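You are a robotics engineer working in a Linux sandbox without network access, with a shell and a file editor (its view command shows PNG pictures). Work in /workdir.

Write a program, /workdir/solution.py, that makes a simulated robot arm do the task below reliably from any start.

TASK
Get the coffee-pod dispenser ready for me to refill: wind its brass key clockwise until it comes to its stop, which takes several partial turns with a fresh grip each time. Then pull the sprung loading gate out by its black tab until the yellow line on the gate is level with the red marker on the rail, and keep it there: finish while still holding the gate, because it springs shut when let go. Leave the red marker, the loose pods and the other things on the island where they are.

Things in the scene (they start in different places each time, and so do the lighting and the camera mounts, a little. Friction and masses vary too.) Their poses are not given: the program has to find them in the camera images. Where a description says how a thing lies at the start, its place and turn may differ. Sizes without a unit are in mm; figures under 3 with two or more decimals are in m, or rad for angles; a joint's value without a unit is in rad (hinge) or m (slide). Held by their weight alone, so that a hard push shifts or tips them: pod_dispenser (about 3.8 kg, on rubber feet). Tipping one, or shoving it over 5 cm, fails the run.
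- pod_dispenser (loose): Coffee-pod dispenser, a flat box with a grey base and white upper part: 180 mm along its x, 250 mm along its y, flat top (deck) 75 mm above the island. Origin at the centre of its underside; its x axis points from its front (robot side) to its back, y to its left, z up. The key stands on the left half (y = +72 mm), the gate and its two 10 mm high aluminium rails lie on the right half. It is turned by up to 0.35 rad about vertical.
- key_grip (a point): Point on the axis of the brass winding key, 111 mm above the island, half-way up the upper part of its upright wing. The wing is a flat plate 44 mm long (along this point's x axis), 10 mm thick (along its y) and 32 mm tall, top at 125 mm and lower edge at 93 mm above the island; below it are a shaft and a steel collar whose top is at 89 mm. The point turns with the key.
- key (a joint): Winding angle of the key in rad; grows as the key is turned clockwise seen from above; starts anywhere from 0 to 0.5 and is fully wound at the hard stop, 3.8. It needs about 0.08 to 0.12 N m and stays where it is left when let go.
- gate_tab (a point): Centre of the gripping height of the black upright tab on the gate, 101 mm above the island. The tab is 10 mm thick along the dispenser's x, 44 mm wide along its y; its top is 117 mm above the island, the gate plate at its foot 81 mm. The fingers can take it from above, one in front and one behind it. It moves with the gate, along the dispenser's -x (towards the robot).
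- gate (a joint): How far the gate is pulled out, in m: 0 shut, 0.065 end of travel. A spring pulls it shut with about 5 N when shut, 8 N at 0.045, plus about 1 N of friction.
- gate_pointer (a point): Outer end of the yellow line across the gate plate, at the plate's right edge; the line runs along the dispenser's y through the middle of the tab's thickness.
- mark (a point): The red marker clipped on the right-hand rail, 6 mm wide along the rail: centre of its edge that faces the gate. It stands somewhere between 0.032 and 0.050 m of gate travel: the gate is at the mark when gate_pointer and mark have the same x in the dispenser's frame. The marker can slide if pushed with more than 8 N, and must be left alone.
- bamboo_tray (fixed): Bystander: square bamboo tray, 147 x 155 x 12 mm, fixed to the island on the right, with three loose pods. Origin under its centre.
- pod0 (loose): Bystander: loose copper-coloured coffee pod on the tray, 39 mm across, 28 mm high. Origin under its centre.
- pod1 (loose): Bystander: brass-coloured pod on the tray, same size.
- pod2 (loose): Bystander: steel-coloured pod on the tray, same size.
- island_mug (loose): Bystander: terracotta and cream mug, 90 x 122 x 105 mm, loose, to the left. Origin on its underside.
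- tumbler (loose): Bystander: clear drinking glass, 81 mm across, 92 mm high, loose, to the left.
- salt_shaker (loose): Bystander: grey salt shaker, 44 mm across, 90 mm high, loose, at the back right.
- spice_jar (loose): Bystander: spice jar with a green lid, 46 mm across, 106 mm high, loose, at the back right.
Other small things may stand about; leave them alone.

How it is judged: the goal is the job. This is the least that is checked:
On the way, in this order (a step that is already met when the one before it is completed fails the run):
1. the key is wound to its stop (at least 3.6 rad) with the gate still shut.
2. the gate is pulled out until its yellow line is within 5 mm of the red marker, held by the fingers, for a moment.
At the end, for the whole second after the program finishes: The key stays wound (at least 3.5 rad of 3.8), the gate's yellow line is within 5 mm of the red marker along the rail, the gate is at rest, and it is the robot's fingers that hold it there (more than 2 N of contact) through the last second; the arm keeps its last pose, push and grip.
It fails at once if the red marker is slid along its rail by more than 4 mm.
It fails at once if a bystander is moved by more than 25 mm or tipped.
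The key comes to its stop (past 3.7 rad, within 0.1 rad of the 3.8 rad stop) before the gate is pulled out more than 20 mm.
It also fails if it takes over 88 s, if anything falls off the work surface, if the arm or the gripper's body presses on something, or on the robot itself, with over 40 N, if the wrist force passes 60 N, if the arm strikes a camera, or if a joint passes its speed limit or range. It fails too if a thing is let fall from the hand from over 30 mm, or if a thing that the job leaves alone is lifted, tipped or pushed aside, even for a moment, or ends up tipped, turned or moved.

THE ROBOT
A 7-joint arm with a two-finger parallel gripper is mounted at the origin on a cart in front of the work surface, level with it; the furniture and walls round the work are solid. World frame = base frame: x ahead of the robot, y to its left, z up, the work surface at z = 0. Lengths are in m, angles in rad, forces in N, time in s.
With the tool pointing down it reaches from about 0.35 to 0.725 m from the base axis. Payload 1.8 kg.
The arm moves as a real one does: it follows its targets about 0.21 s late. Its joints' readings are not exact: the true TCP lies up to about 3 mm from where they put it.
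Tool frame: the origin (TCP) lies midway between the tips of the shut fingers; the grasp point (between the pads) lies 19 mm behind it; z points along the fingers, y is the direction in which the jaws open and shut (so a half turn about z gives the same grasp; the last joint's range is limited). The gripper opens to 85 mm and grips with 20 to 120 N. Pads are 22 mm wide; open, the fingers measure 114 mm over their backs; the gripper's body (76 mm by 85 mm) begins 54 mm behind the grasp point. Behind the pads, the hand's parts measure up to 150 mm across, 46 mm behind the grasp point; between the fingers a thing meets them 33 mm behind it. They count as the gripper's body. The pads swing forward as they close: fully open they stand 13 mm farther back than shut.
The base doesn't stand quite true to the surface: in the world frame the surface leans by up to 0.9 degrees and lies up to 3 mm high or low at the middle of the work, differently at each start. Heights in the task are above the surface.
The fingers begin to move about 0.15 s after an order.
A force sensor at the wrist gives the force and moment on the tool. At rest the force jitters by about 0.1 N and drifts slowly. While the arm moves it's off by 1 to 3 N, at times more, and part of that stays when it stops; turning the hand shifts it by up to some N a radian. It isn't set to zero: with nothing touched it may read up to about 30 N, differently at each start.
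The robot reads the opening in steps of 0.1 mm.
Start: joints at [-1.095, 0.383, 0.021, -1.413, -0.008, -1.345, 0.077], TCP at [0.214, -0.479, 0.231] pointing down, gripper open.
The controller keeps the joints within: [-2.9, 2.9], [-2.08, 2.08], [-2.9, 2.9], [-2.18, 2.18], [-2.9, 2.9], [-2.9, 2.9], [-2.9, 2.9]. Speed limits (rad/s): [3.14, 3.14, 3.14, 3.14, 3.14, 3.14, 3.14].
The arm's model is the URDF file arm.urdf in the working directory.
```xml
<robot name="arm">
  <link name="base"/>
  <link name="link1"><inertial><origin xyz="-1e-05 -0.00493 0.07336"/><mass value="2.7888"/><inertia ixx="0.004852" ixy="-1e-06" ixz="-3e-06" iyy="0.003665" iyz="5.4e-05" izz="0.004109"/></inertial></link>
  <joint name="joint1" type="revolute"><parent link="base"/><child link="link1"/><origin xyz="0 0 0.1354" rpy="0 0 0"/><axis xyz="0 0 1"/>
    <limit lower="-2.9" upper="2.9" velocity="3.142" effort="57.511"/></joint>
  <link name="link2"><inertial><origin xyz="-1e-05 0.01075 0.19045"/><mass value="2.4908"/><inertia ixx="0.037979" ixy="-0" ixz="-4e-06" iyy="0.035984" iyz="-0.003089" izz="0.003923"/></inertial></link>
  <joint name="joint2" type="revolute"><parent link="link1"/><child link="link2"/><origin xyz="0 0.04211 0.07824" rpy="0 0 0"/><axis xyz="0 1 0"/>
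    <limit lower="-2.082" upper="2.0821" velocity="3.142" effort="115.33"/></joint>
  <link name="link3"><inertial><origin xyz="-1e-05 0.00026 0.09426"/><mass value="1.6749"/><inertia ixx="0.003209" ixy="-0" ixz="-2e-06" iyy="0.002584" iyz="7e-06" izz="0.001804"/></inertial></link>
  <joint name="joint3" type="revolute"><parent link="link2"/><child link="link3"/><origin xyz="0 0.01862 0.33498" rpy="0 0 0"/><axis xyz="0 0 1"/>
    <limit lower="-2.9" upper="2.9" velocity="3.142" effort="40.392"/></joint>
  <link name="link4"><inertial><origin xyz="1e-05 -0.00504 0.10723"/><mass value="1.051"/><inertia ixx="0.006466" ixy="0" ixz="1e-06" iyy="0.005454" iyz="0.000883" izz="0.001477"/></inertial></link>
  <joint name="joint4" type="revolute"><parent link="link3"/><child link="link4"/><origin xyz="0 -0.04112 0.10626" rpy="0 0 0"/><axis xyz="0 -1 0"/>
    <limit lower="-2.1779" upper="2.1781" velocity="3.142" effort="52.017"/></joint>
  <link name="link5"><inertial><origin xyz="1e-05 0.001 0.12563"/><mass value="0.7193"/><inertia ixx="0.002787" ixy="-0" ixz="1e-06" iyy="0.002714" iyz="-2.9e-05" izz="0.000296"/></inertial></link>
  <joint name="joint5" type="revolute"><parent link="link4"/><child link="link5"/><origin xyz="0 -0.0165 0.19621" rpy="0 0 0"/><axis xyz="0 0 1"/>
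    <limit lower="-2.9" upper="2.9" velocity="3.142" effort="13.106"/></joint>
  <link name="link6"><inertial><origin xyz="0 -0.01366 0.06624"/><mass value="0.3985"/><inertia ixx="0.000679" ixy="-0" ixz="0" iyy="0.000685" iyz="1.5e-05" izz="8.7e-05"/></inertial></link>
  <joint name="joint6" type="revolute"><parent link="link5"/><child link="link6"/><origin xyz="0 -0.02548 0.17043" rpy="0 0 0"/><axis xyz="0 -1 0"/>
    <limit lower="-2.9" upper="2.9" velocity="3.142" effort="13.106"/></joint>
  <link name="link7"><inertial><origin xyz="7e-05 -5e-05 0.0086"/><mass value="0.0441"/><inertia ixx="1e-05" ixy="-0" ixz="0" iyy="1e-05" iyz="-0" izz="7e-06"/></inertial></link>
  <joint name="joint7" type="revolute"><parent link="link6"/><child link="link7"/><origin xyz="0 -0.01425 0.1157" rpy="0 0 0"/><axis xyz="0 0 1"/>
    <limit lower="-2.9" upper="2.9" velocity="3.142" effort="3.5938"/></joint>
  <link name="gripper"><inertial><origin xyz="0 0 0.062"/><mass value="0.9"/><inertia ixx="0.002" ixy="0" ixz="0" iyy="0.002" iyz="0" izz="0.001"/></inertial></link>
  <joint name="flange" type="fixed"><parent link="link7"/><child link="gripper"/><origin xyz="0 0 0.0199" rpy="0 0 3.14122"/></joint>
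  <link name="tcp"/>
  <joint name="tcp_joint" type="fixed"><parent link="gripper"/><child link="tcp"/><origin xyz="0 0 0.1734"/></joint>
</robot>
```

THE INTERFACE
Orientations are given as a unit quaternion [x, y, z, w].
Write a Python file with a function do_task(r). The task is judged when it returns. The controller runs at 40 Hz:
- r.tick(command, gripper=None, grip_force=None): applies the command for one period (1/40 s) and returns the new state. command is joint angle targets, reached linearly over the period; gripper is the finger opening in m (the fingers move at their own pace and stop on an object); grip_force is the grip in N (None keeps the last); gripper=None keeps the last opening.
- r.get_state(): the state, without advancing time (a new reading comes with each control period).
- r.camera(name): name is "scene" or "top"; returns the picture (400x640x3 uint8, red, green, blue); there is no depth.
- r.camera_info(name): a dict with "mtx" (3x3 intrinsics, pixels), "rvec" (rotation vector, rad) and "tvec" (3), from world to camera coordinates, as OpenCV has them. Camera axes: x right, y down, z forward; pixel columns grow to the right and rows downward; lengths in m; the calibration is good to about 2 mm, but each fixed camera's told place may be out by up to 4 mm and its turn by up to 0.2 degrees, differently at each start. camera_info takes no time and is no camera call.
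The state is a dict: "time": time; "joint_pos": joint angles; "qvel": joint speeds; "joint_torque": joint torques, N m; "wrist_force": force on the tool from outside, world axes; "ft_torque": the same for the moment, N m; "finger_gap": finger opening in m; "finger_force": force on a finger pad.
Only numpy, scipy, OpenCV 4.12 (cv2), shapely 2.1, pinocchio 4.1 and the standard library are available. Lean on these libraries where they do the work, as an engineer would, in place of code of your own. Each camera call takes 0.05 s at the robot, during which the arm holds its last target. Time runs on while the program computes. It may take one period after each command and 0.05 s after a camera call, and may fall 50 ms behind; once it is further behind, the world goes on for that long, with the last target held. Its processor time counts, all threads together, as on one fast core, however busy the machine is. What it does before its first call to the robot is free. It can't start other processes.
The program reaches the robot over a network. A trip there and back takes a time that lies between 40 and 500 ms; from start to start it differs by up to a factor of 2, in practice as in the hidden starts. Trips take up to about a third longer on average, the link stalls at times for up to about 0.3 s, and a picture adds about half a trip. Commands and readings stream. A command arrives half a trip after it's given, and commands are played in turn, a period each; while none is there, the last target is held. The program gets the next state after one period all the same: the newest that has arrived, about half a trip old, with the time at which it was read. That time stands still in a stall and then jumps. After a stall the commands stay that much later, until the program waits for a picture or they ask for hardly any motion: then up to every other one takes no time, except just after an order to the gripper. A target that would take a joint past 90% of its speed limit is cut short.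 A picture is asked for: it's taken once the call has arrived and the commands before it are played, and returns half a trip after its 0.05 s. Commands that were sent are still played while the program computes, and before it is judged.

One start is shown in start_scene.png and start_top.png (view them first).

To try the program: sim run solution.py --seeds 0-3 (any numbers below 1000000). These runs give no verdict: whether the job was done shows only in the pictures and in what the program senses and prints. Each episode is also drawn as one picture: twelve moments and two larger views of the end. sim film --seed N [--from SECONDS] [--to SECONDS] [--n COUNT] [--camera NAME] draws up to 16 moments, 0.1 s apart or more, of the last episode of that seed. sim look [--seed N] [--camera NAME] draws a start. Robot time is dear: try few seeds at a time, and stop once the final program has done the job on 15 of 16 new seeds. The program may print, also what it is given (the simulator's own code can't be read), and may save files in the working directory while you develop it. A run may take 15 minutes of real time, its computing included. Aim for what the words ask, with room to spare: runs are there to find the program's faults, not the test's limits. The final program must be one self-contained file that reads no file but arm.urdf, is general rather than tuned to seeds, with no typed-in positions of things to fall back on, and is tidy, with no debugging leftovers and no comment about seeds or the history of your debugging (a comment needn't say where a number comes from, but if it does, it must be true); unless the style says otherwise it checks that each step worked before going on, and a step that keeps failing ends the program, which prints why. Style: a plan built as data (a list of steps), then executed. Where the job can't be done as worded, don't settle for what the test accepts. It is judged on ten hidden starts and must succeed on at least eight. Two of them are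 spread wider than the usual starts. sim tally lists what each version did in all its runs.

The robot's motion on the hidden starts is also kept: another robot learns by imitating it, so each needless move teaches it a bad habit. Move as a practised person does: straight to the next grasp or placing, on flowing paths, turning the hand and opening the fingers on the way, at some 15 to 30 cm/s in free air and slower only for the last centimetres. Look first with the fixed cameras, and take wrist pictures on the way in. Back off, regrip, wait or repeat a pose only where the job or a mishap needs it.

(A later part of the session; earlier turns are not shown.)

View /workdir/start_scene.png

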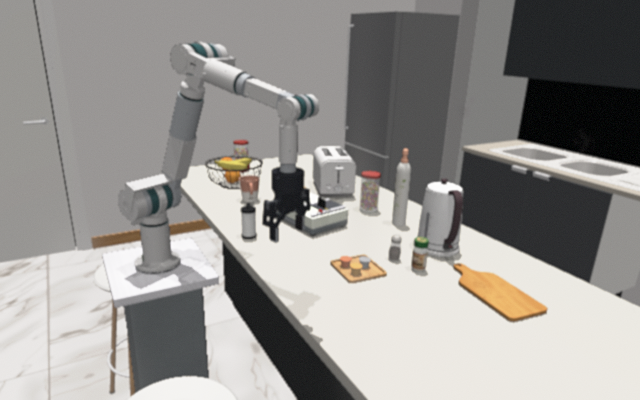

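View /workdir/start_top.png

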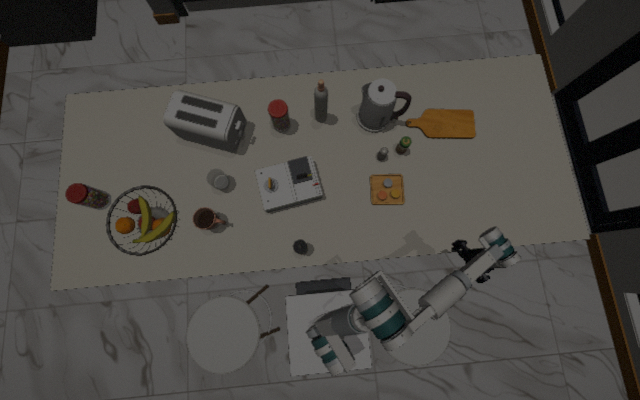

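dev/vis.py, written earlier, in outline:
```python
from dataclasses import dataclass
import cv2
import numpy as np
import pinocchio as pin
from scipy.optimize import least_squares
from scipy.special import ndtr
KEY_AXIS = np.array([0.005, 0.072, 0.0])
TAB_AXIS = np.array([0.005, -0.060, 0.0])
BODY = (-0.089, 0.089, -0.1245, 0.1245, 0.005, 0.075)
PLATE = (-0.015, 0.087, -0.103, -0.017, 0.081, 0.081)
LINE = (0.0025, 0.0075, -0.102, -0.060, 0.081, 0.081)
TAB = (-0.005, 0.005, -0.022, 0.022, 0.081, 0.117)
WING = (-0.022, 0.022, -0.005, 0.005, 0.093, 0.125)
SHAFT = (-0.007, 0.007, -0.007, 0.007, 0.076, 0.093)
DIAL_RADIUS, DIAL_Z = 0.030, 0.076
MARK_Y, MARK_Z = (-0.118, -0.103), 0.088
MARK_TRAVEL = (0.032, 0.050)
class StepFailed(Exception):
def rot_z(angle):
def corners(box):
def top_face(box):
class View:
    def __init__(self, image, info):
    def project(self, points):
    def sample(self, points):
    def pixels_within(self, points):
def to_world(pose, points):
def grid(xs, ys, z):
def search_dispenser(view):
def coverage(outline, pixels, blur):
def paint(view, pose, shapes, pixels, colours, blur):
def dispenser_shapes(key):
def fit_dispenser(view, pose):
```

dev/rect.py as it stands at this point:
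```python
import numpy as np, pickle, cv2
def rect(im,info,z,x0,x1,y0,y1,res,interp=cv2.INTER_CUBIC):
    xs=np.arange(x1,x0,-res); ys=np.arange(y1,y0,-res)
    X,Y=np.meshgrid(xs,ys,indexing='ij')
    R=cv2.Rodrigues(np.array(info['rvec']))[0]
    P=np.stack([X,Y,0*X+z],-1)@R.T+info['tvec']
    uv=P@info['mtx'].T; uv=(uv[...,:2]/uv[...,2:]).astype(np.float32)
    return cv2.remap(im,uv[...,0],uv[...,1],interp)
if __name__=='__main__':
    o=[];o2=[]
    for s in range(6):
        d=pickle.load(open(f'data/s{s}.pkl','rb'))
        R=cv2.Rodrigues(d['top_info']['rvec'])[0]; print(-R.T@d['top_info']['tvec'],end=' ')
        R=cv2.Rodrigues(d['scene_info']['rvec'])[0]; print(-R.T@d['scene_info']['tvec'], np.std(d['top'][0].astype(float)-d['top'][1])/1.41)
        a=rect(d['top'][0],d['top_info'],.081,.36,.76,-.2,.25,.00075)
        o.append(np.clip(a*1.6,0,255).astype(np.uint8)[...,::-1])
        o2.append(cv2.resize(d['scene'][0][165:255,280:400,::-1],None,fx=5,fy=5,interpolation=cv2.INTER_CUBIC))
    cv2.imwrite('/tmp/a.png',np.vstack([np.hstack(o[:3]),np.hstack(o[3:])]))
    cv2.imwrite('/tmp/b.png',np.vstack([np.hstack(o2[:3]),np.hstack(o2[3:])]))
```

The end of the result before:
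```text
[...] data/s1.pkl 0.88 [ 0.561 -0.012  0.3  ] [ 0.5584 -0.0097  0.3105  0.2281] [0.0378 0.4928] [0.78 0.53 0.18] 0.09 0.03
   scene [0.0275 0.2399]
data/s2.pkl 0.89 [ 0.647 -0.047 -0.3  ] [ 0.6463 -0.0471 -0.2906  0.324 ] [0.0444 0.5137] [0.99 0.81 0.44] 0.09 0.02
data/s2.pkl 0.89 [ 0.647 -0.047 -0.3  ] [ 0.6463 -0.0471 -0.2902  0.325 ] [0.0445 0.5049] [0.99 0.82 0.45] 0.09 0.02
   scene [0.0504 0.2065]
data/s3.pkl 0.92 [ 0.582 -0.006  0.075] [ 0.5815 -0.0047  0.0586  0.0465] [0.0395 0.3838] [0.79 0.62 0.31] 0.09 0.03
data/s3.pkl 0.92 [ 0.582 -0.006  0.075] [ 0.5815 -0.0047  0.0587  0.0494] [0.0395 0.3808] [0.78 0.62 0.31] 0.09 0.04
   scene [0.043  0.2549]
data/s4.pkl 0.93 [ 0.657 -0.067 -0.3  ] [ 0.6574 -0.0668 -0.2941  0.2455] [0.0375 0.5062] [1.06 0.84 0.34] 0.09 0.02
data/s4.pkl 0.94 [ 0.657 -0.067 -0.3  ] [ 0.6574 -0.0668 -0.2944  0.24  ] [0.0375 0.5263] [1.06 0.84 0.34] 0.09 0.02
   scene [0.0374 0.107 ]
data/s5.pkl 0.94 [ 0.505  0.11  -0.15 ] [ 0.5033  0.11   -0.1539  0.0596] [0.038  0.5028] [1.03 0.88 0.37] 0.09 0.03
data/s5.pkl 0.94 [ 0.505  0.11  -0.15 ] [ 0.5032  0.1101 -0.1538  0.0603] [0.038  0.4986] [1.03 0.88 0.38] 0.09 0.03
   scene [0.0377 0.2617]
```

```bash
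cd /workdir/dev; cat > exp_body.py <<'E'

import pickle
DT=0.025
class Arm:
    def __init__(s,r):
        s.r=r; s.m=pin.buildModelFromUrdf('arm.urdf'); s.d=s.m.createData(); s.f=s.m.getFrameId('tcp')
        s.st=r.get_state(); s.q=np.array(s.st['joint_pos']); s.pose=s.fk(s.q); s.log=[]; s.tag=''; s.gap=.085
    def fk(s,q):
        pin.framesForwardKinematics(s.m,s.d,q);T=s.d.oMf[s.f]
        return np.r_[T.translation,np.arctan2(T.rotation[1,0],T.rotation[0,0])]
    def step(s,pose,gap=None,force=None):
        R=rot_z(pose[3])@np.diag([1.,-1,-1]);q=s.q.copy()
        for _ in range(3):
            J=pin.computeFrameJacobian(s.m,s.d,q,s.f,pin.LOCAL_WORLD_ALIGNED);pin.framesForwardKinematics(s.m,s.d,q);T=s.d.oMf[s.f]
            e=np.r_[pose[:3]-T.translation,pin.log3(R@T.rotation.T)]
            J=J[:,[0,1,3,4,5,6]]
            q[[0,1,3,4,5,6]]+=np.linalg.solve(J.T@J+1e-6*np.eye(6),J.T@e)
        s.q=q;s.pose=np.array(pose);s.st=s.r.tick(q,gap,force)
        if gap is not None:s.gap=gap
        s.log.append(dict(s.st,cmd=s.pose,q=q,tag=s.tag,gap=s.gap,meas=s.fk(np.array(s.st['joint_pos']))))
    def go(s,to,T,gap=None,force=None,via=None):
        a=s.pose.copy();g0=s.gap;n=int(T/DT)
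        for i in range(1,n+1):
            u=i/n;u=u**3*(10-15*u+6*u*u)
            p=a+(to-a)*u if via is None else (1-u)**3*a+3*u*(1-u)*via+u**3*to
            s.step(p,None if gap is None else g0+(gap-g0)*i/n,force)
    def wait(s,T): s.go(s.pose,T)
def do_task(r):
    a=Arm(r);pics={}
    def pic(n): pics[n]={c:(r.camera(c),r.camera_info(c)) for c in('top','scene')}
    pic('start')
    v=View(*pics['start']['top']);x,pal=fit_dispenser(v,search_dispenser(v)[1]);tr=marker_travel(v,x,pal[7])[0];print(x,tr)
    try:
        K=to_world(x,KEY_AXIS);P=np.r_[K[:2],.101,x[2]-x[3]]
        a.tag='go';a.go(P+[0,0,.06,0],2.5,.04,20);a.go(P,.8);a.tag='wait';a.wait(.8);pic('pre')
        a.tag='close';a.go(P,1.5,0.004);a.tag='hold';a.wait(.8)
        n=np.r_[-np.sin(P[3]),np.cos(P[3]),0,0]
        for k in(1,-1,0):
            a.tag=f'probe{k}';a.go(P+n*.002*k,.3);a.wait(.6)
        a.tag='turn';P[3]=x[2]-2.0;a.go(P,2.5);a.wait(.6);pic('mid')
        a.tag='open';a.go(P,.025,.064);a.wait(.6);P[3]+=np.pi;a.tag='back';a.go(P,2.2);a.wait(.5)
        a.tag='close';a.go(P,.025,.03);a.wait(.3);a.go(P,1.,0.004);a.wait(.6)
        a.tag='turn2';P[3]=x[2]-3.65+np.pi;a.go(P,2);a.tag='stop';P[3]-=.3;a.go(P,1.5);a.wait(.6);pic('stop')
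        a.tag='open';a.go(P,.025,.04);a.wait(.6);a.tag='lift';a.go(P+[0,0,.05,0],.6)
        K=to_world(x,TAB_AXIS);P=np.r_[K[:2],.094,x[2]-np.pi/2]
        a.go(P+[0,0,.057,0],1.2);a.go(P,.7);a.wait(.6)
        a.tag='close';a.go(P,1.5,0.004);a.wait(.6);pic('tab')
        a.tag='pull';a.go(P-np.r_[rot_z(x[2])[:,0]*tr,0],1.5);a.wait(1);pic('end')
    finally:
        pickle.dump((a.log,pics,x,tr),open('/workdir/dev/exp.pkl','wb'))
E
cat vis.py exp_body.py > exp.py; cd ..; sim run dev/exp.py --seeds 3
cat > dev/plot.py <<'E'
import numpy as np,cv2
def plot(t,panels,tags,fn,W=1800,H=190):
    im=np.full((H*len(panels),W,3),255,np.uint8);cols=[(0,0,220),(0,150,0),(220,0,0),(0,0,0)]
    X=((t-t[0])/(t[-1]-t[0])*(W-70)+60).astype(int)
    for i,(n,Y) in enumerate(panels):
        Y=np.array(Y).reshape(len(t),-1);lo,hi=Y.min(),Y.max()+1e-9
        f=lambda y:(i*H+H-12-(y-lo)/(hi-lo)*(H-24))
        st=10**np.floor(np.log10((hi-lo)/3));st*=[k for k in(1,2,5,10) if (hi-lo)/(st*k)<8][0]
        for v in np.arange(np.ceil(lo/st)*st,hi,st):
            cv2.line(im,(60,int(f(v))),(W,int(f(v))),(225,)*3);cv2.putText(im,f'{v:.3g}' if abs(v)>1e-9 else '0',(2,int(f(v))+4),0,.4,(0,0,0))
        for k in range(Y.shape[1]):cv2.polylines(im,[np.c_[X,f(Y[:,k])].astype(np.int32)],False,cols[k],1,cv2.LINE_AA)
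        cv2.putText(im,n,(70,i*H+26),0,.55,(0,0,0));cv2.line(im,(0,i*H),(W,i*H),(0,0,0))
    k=0
    for j in range(len(t)):
        if j==0 or tags[j]!=tags[j-1]:
            k+=1;cv2.line(im,(X[j],0),(X[j],len(im)),(190,190,190));cv2.putText(im,f'{tags[j]} {t[j]:.1f}',(X[j],12+H*(k%2)),0,.4,(150,0,150))
    cv2.imwrite(fn,im)
def show(L,fn,i0=0):
    L=L[i0:];g=lambda k:np.array([l[k] for l in L]);t=np.arange(len(L))*.025+i0*.025
    e=g('meas')-g('cmd');e[:,3]=(e[:,3]+np.pi)%(2*np.pi)-np.pi
    F=g('wrist_force')-L[0]['wrist_force'];yaw=g('meas')[:,3]
    Ft=np.c_[F[:,0]*np.cos(yaw)+F[:,1]*np.sin(yaw),-F[:,0]*np.sin(yaw)+F[:,1]*np.cos(yaw)]
    plot(t,[('meas-cmd mm',np.clip(e[:,:3]*1e3,-6,6)),('yaw err',np.clip(e[:,3],-.1,.1)),('F world',F),('F tool',Ft),('T',g('ft_torque')-L[0]['ft_torque']),('gap',np.c_[g('gap'),g('finger_gap')]*1e3),('ff',g('finger_force'))],g('tag'),fn)
E
cd dev; python3 -c "
import pickle,plot
L=pickle.load(open('exp.pkl','rb'))[0];plot.show(L,'/tmp/a.png')"
```

View /tmp/a.png

```text
seed 3: ran (34.58 s, 0.17 s of it while the program computed)
  peaks (forces smoothed over 0.04 s; joint_speed as a share of its limit): {'wrist_N': 8.85, 'joint_speed': 0.85}
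  printed:
    [ 0.58149134 -0.00465109  0.05855111  0.04648467] 0.039501855680962414
seed 3 drawn, picture: /workdir/pics/film_7_3.png
1 run
```

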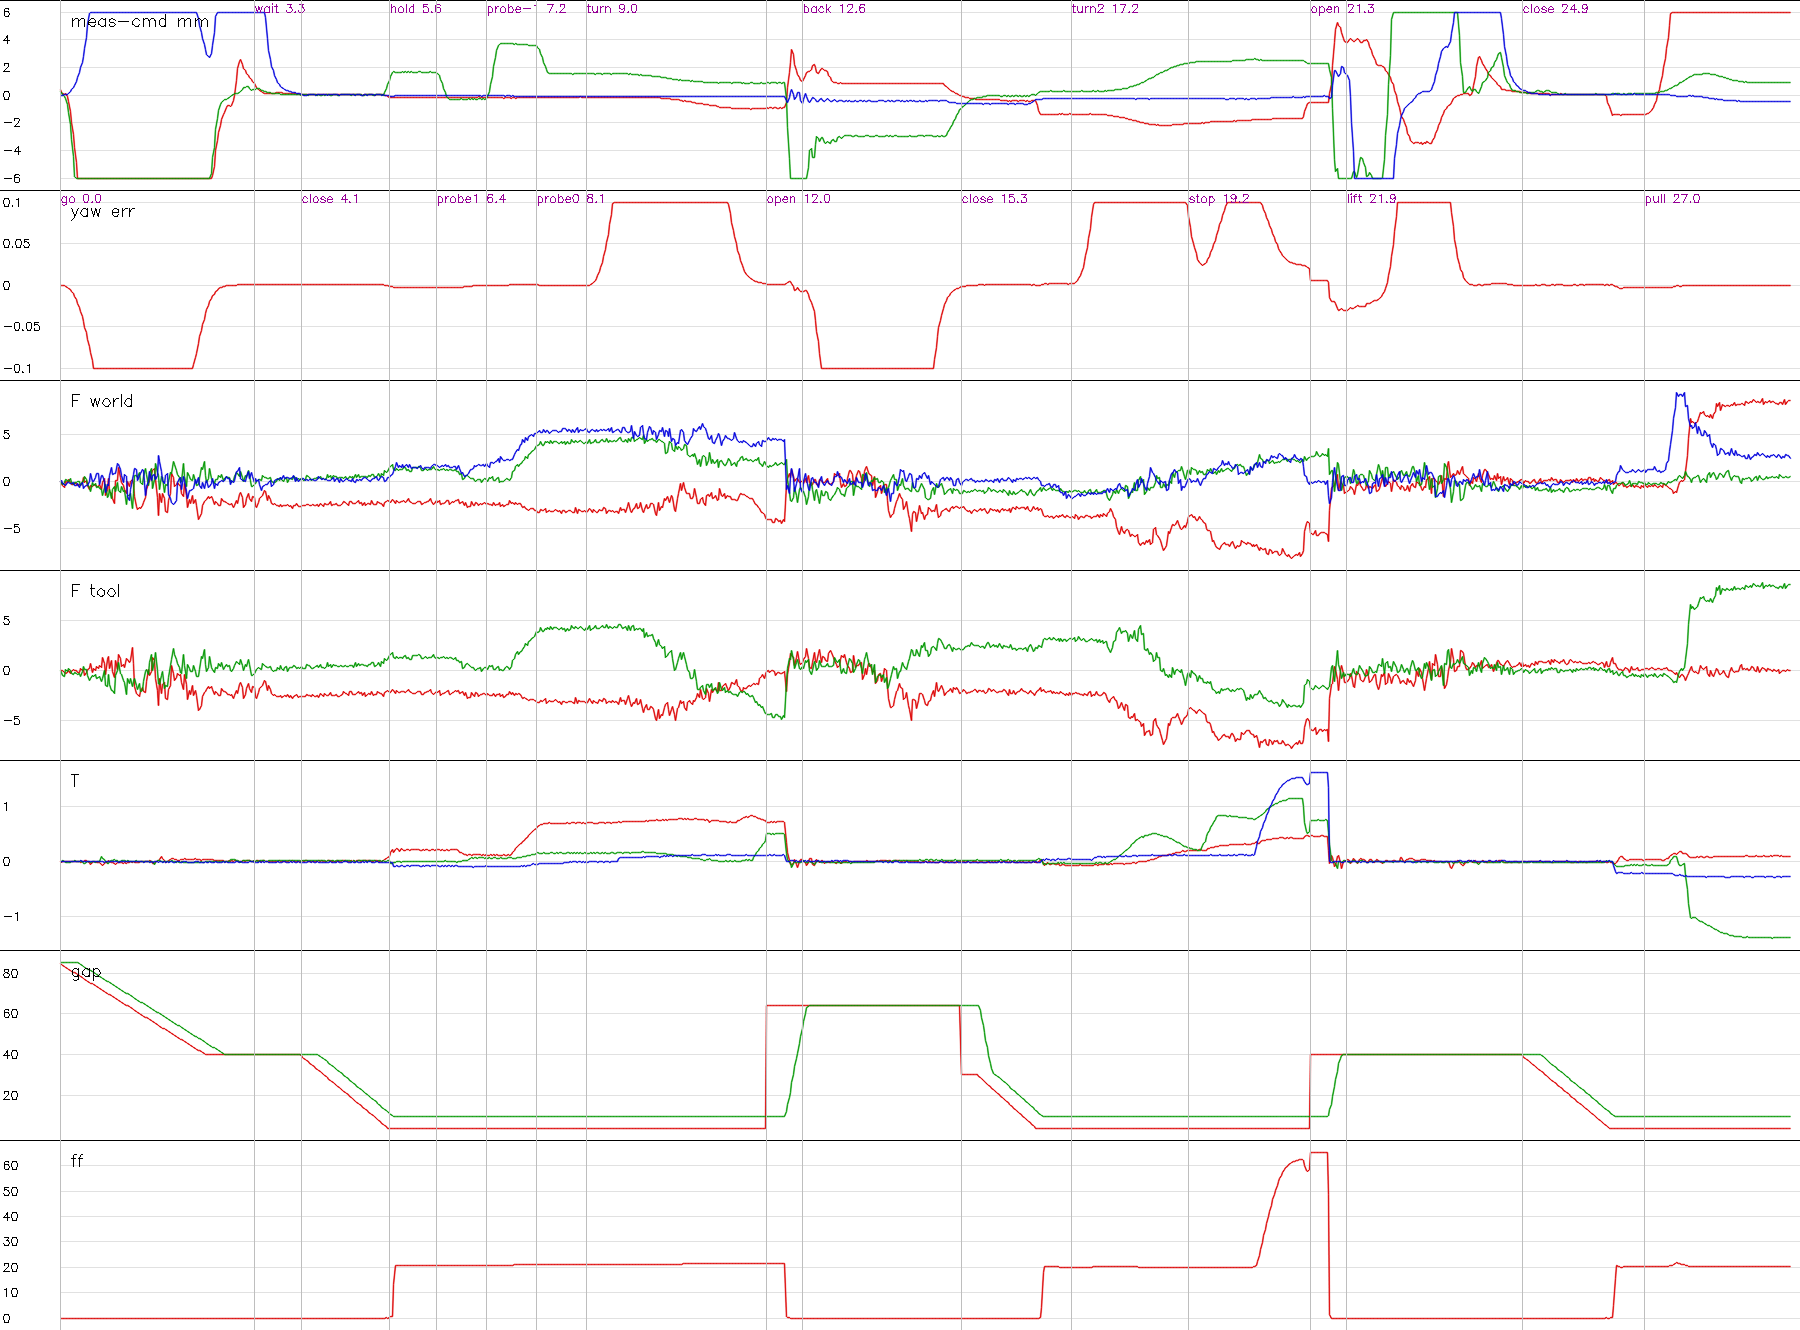

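View /workdir/pics/film_7_3.png

```bash
cd /workdir/dev; cp exp.pkl exp3.pkl; python3 - <<'E'
import pickle,numpy as np,cv2
from vis import *
L,pics,x,tr=pickle.load(open('exp.pkl','rb'))
rows=[]
for c in('top','scene'):
    o=[]
    for n in('pre','tab','end'):
        v=View(*pics[n][c]);u,w=v.project(to_world(x,[0,-.04,.09])).astype(int)
        o.append(cv2.resize(pics[n][c][0][w-37:w+38,u-37:u+38,::-1],None,fx=8,fy=8,interpolation=cv2.INTER_CUBIC))
    rows.append(np.hstack(o))
cv2.imwrite('/tmp/b.png',np.vstack(rows))
np.set_printoptions(precision=3,suppress=True,linewidth=200)
for i in list(range(780,860,3))+list(range(1040,len(L),4)):
    l=L[i];print(i,l['tag'],round(l['time'],3),((l['cmd'][:3]-[*x[:2],0])@rot_z(x[2])*1e3).round(1),((l['meas'][:3]-[*x[:2],0])@rot_z(x[2])*1e3).round(1),round(x[2]-l['cmd'][3]+np.pi,3),round(x[2]-l['meas'][3]+np.pi,3),l['wrist_force']-L[0]['wrist_force'],l['ft_torque']-L[0]['ft_torque'],l['finger_gap'])
E
```

View /tmp/b.png

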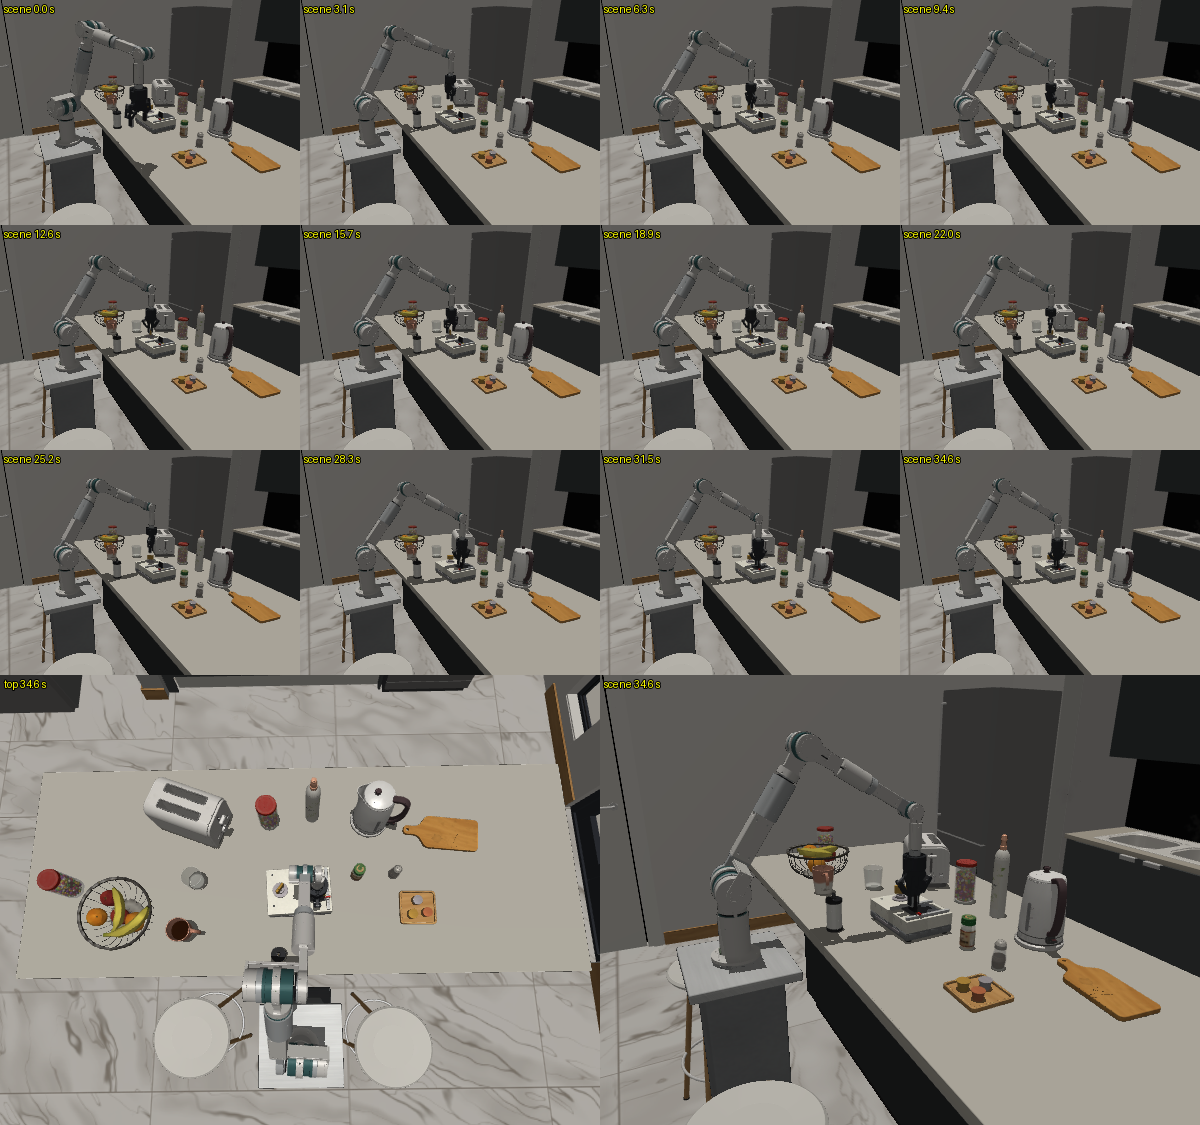

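```text
780 stop 21.442 [  5.  72. 101.] [  3.2  74.5 100.7] 3.671 3.644 [-4.991  0.94   0.73 ] [0.209 0.456 0.11 ] 0.009557999999999999
783 stop 21.517 [  5.  72. 101.] [  3.2  74.5 100.7] 3.687 3.648 [-5.29   1.371  0.981] [0.246 0.616 0.118] 0.009557999999999999
786 stop 21.592 [  5.  72. 101.] [  3.2  74.5 100.7] 3.706 3.652 [-6.778  1.039  1.343] [0.265 0.774 0.112] 0.009557999999999999
789 stop 21.658 [  5.  72. 101.] [  3.2  74.5 100.7] 3.728 3.656 [-7.185  0.945  1.594] [0.283 0.842 0.118] 0.009557999999999999
792 stop 21.742 [  5.  72. 101.] [  3.2  74.5 100.7] 3.754 3.665 [-6.475  1.177  1.698] [0.294 0.842 0.111] 0.009557999999999999
795 stop 21.817 [  5.  72. 101.] [  3.2  74.6 100.7] 3.781 3.676 [-6.69   1.424  2.114] [0.289 0.829 0.118] 0.009557999999999999
798 stop 21.892 [  5.  72. 101.] [  3.3  74.6 100.7] 3.809 3.692 [-6.352  1.303  1.375] [0.304 0.821 0.116] 0.009557999999999999
801 stop 21.967 [  5.  72. 101.] [  3.3  74.6 100.7] 3.837 3.71 [-6.79   1.785  1.591] [0.31  0.823 0.117] 0.009557999999999999
804 stop 22.042 [  5.  72. 101.] [  3.3  74.6 100.7] 3.863 3.733 [-6.222  1.61   0.988] [0.306 0.803 0.122] 0.009557999999999999
807 stop 22.117 [  5.  72. 101.] [  3.3  74.7 100.7] 3.887 3.757 [-6.631  0.621  1.175] [0.314 0.799 0.122] 0.009557999999999999
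810 stop 22.192 [  5.  72. 101.] [  3.3  74.7 100.7] 3.907 3.783 [-6.558  1.465  1.587] [0.318 0.782 0.115] 0.009557999999999999
813 stop 22.267 [  5.  72. 101.] [  3.4  74.7 100.7] 3.924 3.81 [-6.837  1.862  1.861] [0.33  0.764 0.12 ] 0.009557999999999999
816 stop 22.342 [  5.  72. 101.] [  3.4  74.6 100.7] 3.936 3.832 [-7.333  2.89   2.039] [0.334 0.829 0.448] 0.009557999999999999
819 stop 22.417 [  5.  72. 101.] [  3.4  74.6 100.8] 3.944 3.853 [-7.209  2.062  2.117] [0.38  0.882 0.697] 0.009557999999999999
822 stop 22.492 [  5.  72. 101.] [  3.4  74.6 100.8] 3.948 3.872 [-7.703  2.259  2.243] [0.406 0.959 0.91 ] 0.009557999999999999
825 stop 22.567 [  5.  72. 101.] [  3.4  74.6 100.8] 3.95 3.888 [-7.646  2.25   2.56 ] [0.417 1.017 1.101] 0.009675999999999999
828 stop 22.642 [  5.  72. 101.] [  3.4  74.6 100.8] 3.95 3.902 [-7.364  2.071  2.454] [0.414 1.06  1.255] 0.009675999999999999
831 stop 22.717 [  5.  72. 101.] [  3.4  74.6 100.8] 3.95 3.912 [-7.601  2.217  2.8  ] [0.435 1.102 1.365] 0.009675999999999999
834 stop 22.792 [  5.  72. 101.] [  3.4  74.6 100.8] 3.95 3.918 [-7.702  2.449  2.603] [0.423 1.121 1.445] 0.009675999999999999
837 stop 22.867 [  5.  72. 101.] [  3.5  74.6 100.8] 3.95 3.922 [-8.012  2.374  2.028] [0.429 1.141 1.5  ] 0.009675999999999999
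840 stop 22.942 [  5.  72. 101.] [  3.4  74.6 100.8] 3.95 3.924 [-7.794  2.308  2.843] [0.422 1.151 1.513] 0.009675999999999999
843 stop 23.017 [  5.  72. 101.] [  3.5  74.6 100.8] 3.95 3.926 [-7.489  2.044  2.241] [0.423 1.153 1.529] 0.009675999999999999
846 stop 23.092 [  5.  72. 101.] [  3.6  74.6 100.9] 3.95 3.926 [-7.257  2.174  1.622] [0.42  0.998 1.499] 0.009675999999999999
849 stop 23.167 [  5.  72. 101.] [  4.5  74.3 100.9] 3.95 3.928 [-4.175  2.501  0.016] [0.467 0.512 1.409] 0.009675999999999999
852 open 23.85 [  5.  72. 101.] [  4.6  74.3 100.9] 3.95 3.944 [-5.616  2.695 -0.182] [0.466 0.751 1.623] 0.009675999999999999
855 open 23.925 [  5.  72. 101.] [  4.6  74.3 100.9] 3.95 3.944 [-5.687  3.17  -0.085] [0.455 0.753 1.621] 0.009675999999999999
858 open 24.0 [  5.  72. 101.] [  4.6  74.3 100.9] 3.95 3.944 [-5.364  2.777 -0.107] [0.465 0.751 1.629] 0.009675999999999999
1040 close 28.542 [  5. -60.  94.] [  5.1 -59.9  94. ] 4.712 4.712 [ 0.391 -0.837 -0.25 ] [-0.003 -0.018  0.004] 0.020413999999999998
1044 close 28.65 [  5. -60.  94.] [  5.1 -60.   94. ] 4.712 4.712 [ 0.038 -0.865 -0.443] [-0.006 -0.022  0.007] 0.017936
1048 close 28.75 [  5. -60.  94.] [  5.  -59.9  94. ] 4.712 4.712 [ 0.417 -0.673 -0.131] [-0.002 -0.025  0.011] 0.015576
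1052 close 28.85 [  5. -60.  94.] [  4.9 -60.   94. ] 4.712 4.712 [-0.13  -0.907  0.177] [-0.018  0.012 -0.001] 0.013098
1056 close 28.95 [  5. -60.  94.] [  3.6 -59.8  94. ] 4.712 4.712 [ 0.098 -1.282 -0.106] [-0.011 -0.004  0.006] 0.010738
1060 close 29.05 [  5. -60.  94.] [  3.6 -59.8  94.1] 4.712 4.715 [-0.427 -0.168  1.053] [ 0.042 -0.09  -0.21 ] 0.009675999999999999
1064 close 29.15 [  5. -60.  94.] [  3.6 -59.8  94.1] 4.712 4.716 [-0.487 -0.048  1.191] [ 0.061 -0.083 -0.215] 0.009675999999999999
1068 close 29.25 [  5. -60.  94.] [  3.6 -59.8  94.1] 4.712 4.715 [-0.449  0.115  1.119] [ 0.036 -0.066 -0.218] 0.009675999999999999
1072 close 29.35 [  5. -60.  94.] [  3.6 -59.8  94.1] 4.712 4.715 [-0.392 -0.183  1.004] [ 0.029 -0.066 -0.218] 0.009675999999999999
1076 close 29.45 [  5. -60.  94.] [  3.6 -59.8  94. ] 4.712 4.715 [-0.393 -0.117  1.128] [ 0.034 -0.07  -0.21 ] 0.009675999999999999
1080 pull 30.158 [  5. -60.  94.] [  3.6 -59.8  94. ] 4.712 4.715 [-0.635 -0.289  1.247] [ 0.034 -0.07  -0.212] 0.009675999999999999
1084 pull 30.258 [  4.5 -60.   94. ] [  3.6 -59.8  94.1] 4.712 4.715 [-0.563 -0.214  1.31 ] [ 0.037 -0.071 -0.212] 0.009675999999999999
1088 pull 30.358 [  3.2 -60.   94. ] [  3.6 -59.9  94. ] 4.712 4.715 [-0.463 -0.295  1.231] [ 0.035 -0.075 -0.215] 0.009675999999999999
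1092 pull 30.458 [  0.9 -60.   94. ] [  3.6 -59.8  94.1] 4.712 4.715 [-0.381 -0.248  1.314] [ 0.03  -0.07  -0.221] 0.009675999999999999
1096 pull 30.558 [ -2.3 -60.   94. ] [  3.6 -59.8  94. ] 4.712 4.715 [-0.763 -0.07   3.954] [ 0.104  0.01  -0.22 ] 0.009675999999999999
1100 pull 30.658 [ -6.4 -60.   94. ] [  3.6 -59.9  93.9] 4.712 4.713 [-1.177  0.112  9.509] [ 0.129  0.087 -0.256] 0.009675999999999999
1104 pull 30.758 [-11.1 -60.   94. ] [  3.6 -59.9  93.9] 4.712 4.713 [-0.002  0.385  9.024] [ 0.151 -0.05  -0.262] 0.009675999999999999
1108 pull 30.858 [-16. -60.  94.] [  3.5 -59.9  93.9] 4.712 4.713 [4.614 0.558 6.676] [ 0.091 -0.773 -0.27 ] 0.009675999999999999
1112 pull 30.95 [-20.8 -60.   94. ] [  1.6 -59.9  93.9] 4.712 4.713 [6.138 0.488 5.803] [ 0.074 -1.015 -0.276] 0.009675999999999999
1116 pull 31.058 [-25.2 -60.   94. ] [ -2.6 -59.8  93.9] 4.712 4.713 [ 7.319 -0.128  5.269] [ 0.083 -1.091 -0.274] 0.009675999999999999
1120 pull 31.158 [-28.9 -60.   94. ] [ -7.  -59.7  93.8] 4.712 4.713 [ 6.94  -0.054  5.102] [ 0.084 -1.151 -0.285] 0.009675999999999999
1124 pull 31.258 [-31.7 -60.   94. ] [-11.6 -59.7  93.8] 4.712 4.713 [6.75  0.82  3.653] [ 0.081 -1.207 -0.278] 0.009675999999999999
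1128 pull 31.358 [-33.5 -60.   94. ] [-16.  -59.6  93.7] 4.712 4.713 [8.017 0.388 2.765] [ 0.085 -1.254 -0.275] 0.009675999999999999
1132 pull 31.458 [-34.3 -60.   94. ] [-20.  -59.6  93.6] 4.712 4.713 [8.086 0.486 3.351] [ 0.087 -1.311 -0.272] 0.009675999999999999
1136 pull 31.558 [-34.5 -60.   94. ] [-23.3 -59.5  93.6] 4.712 4.713 [7.956 0.68  2.725] [ 0.087 -1.342 -0.288] 0.009675999999999999
1140 pull 31.658 [-34.5 -60.   94. ] [-25.6 -59.5  93.6] 4.712 4.713 [8.041 0.519 3.286] [ 0.086 -1.365 -0.278] 0.009675999999999999
1144 pull 31.758 [-34.5 -60.   94. ] [-27.2 -59.5  93.5] 4.712 4.713 [ 8.272 -0.173  2.655] [ 0.094 -1.365 -0.281] 0.009675999999999999
1148 pull 31.85 [-34.5 -60.   94. ] [-27.9 -59.5  93.5] 4.712 4.713 [8.35  0.293 2.483] [ 0.101 -1.376 -0.281] 0.009675999999999999
1152 pull 31.958 [-34.5 -60.   94. ] [-28.2 -59.4  93.5] 4.712 4.713 [8.72  0.184 2.62 ] [ 0.099 -1.383 -0.284] 0.009675999999999999
1156 pull 32.058 [-34.5 -60.   94. ] [-28.4 -59.5  93.5] 4.712 4.713 [8.402 0.637 2.773] [ 0.092 -1.387 -0.277] 0.009675999999999999
1160 pull 32.158 [-34.5 -60.   94. ] [-28.4 -59.5  93.5] 4.712 4.713 [8.541 0.378 2.661] [ 0.097 -1.389 -0.29 ] 0.009675999999999999
1164 pull 32.258 [-34.5 -60.   94. ] [-28.4 -59.5  93.5] 4.712 4.713 [8.352 0.392 2.73 ] [ 0.102 -1.391 -0.27 ] 0.009675999999999999
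1168 pull 32.358 [-34.5 -60.   94. ] [-28.4 -59.4  93.5] 4.712 4.713 [8.292 0.528 2.556] [ 0.104 -1.391 -0.281] 0.009675999999999999
1172 pull 32.458 [-34.5 -60.   94. ] [-28.4 -59.4  93.5] 4.712 4.713 [8.207 0.489 2.646] [ 0.097 -1.394 -0.283] 0.009675999999999999
1176 pull 32.558 [-34.5 -60.   94. ] [-28.4 -59.5  93.5] 4.712 4.713 [8.607 0.444 2.824] [ 0.099 -1.385 -0.272] 0.009675999999999999
```

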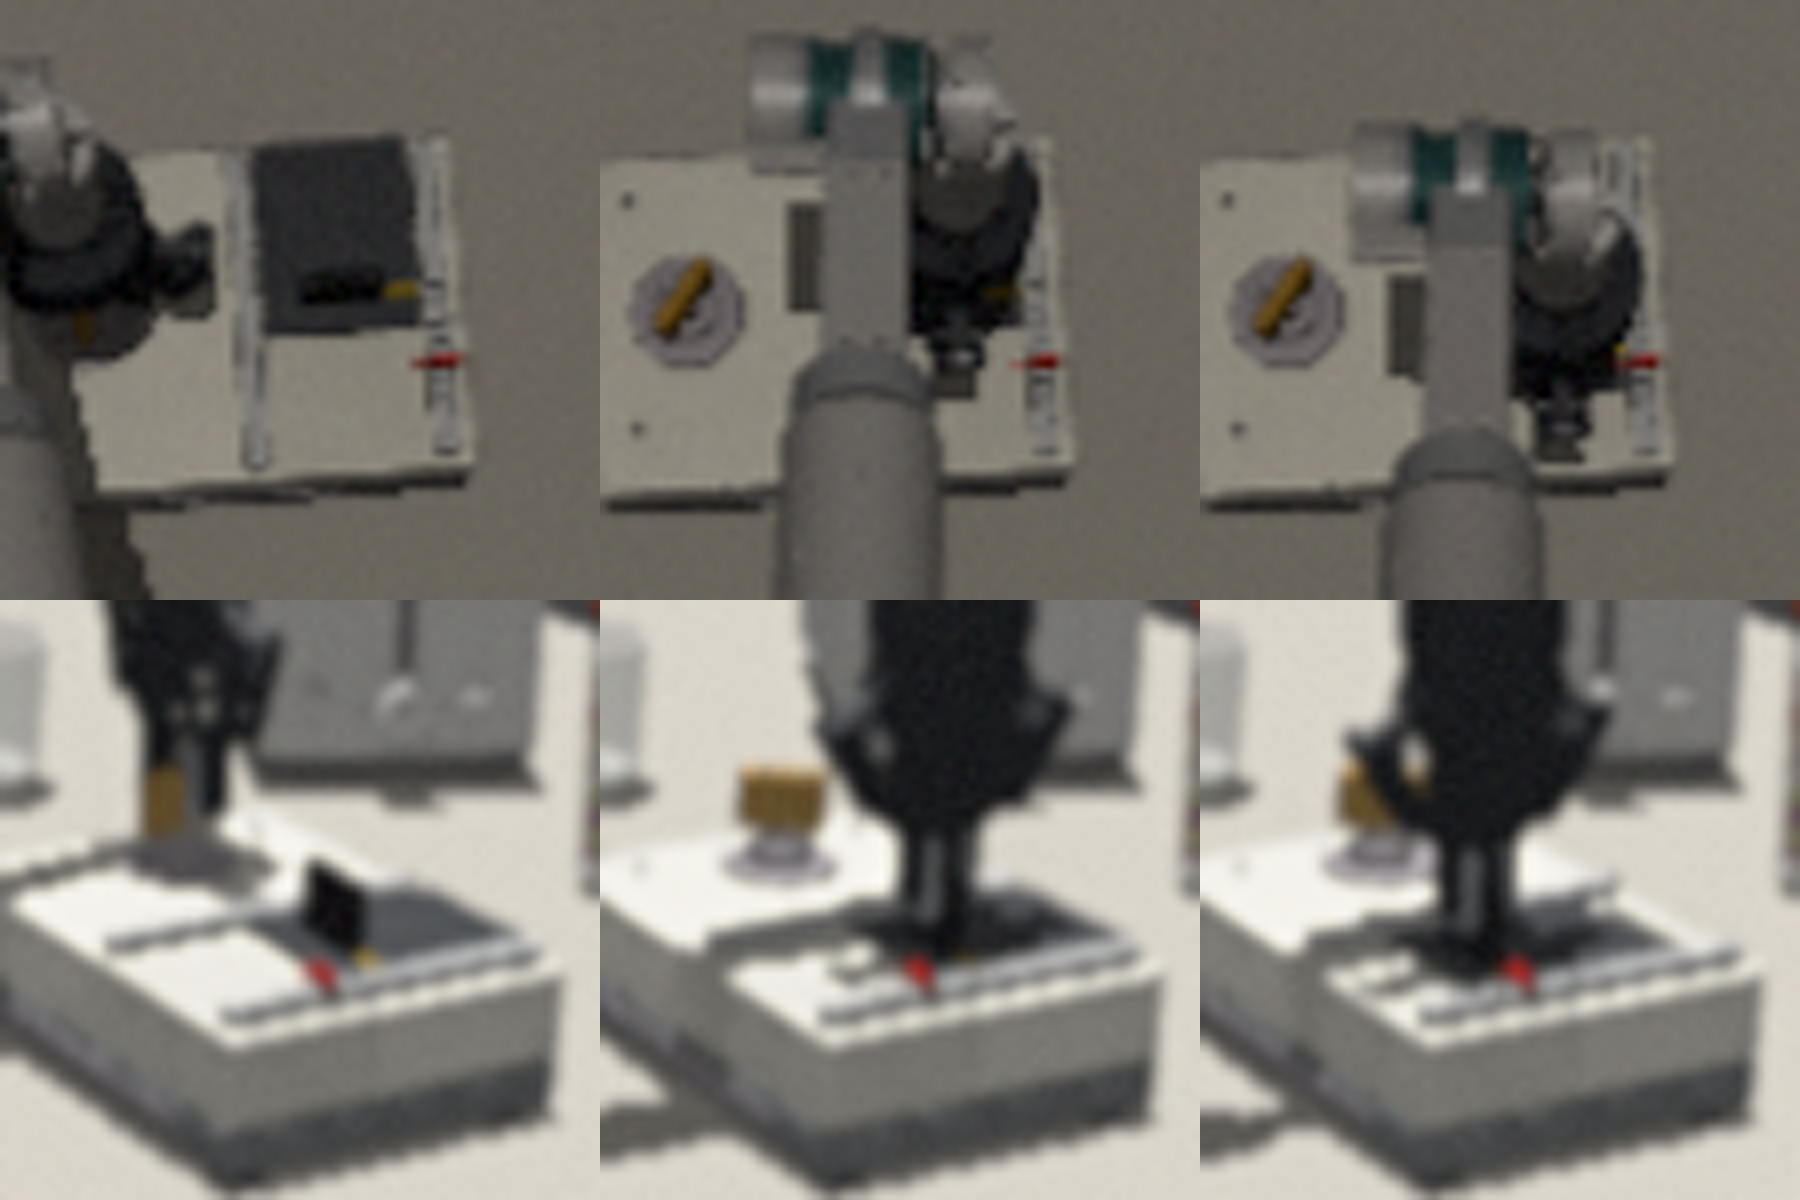

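```bash
cd /workdir/dev; cat > pj.py <<'E'
import pickle,numpy as np,plot,pinocchio as pin,sys
def showj(L,fn):
    m=pin.buildModelFromUrdf('../arm.urdf');d=m.createData()
    g=lambda k:np.array([l[k] for l in L]);t=np.arange(len(L))*.025
    e=np.clip((g('q')-g('joint_pos'))*1e3,-25,25);tau=g('joint_torque')-np.array([pin.computeGeneralizedGravity(m,d,q).copy() for q in g('joint_pos')])
    plot.plot(t,[('e1,3,5',e[:,[0,2,4]]),('tau1,3,5',tau[:,[0,2,4]]),('e2,4,6',e[:,[1,3,5]]),('tau2,4,6',tau[:,[1,3,5]]),('xyz',np.clip((g('meas')-g('cmd'))[:,:3]*1e3,-12,12)),('F',g('wrist_force')-L[0]['wrist_force'])],g('tag'),fn,H=220)
if __name__=='__main__': showj(pickle.load(open('exp.pkl','rb'))[0],'/tmp/a.png')
E
python3 pj.py
```

View /tmp/a.png

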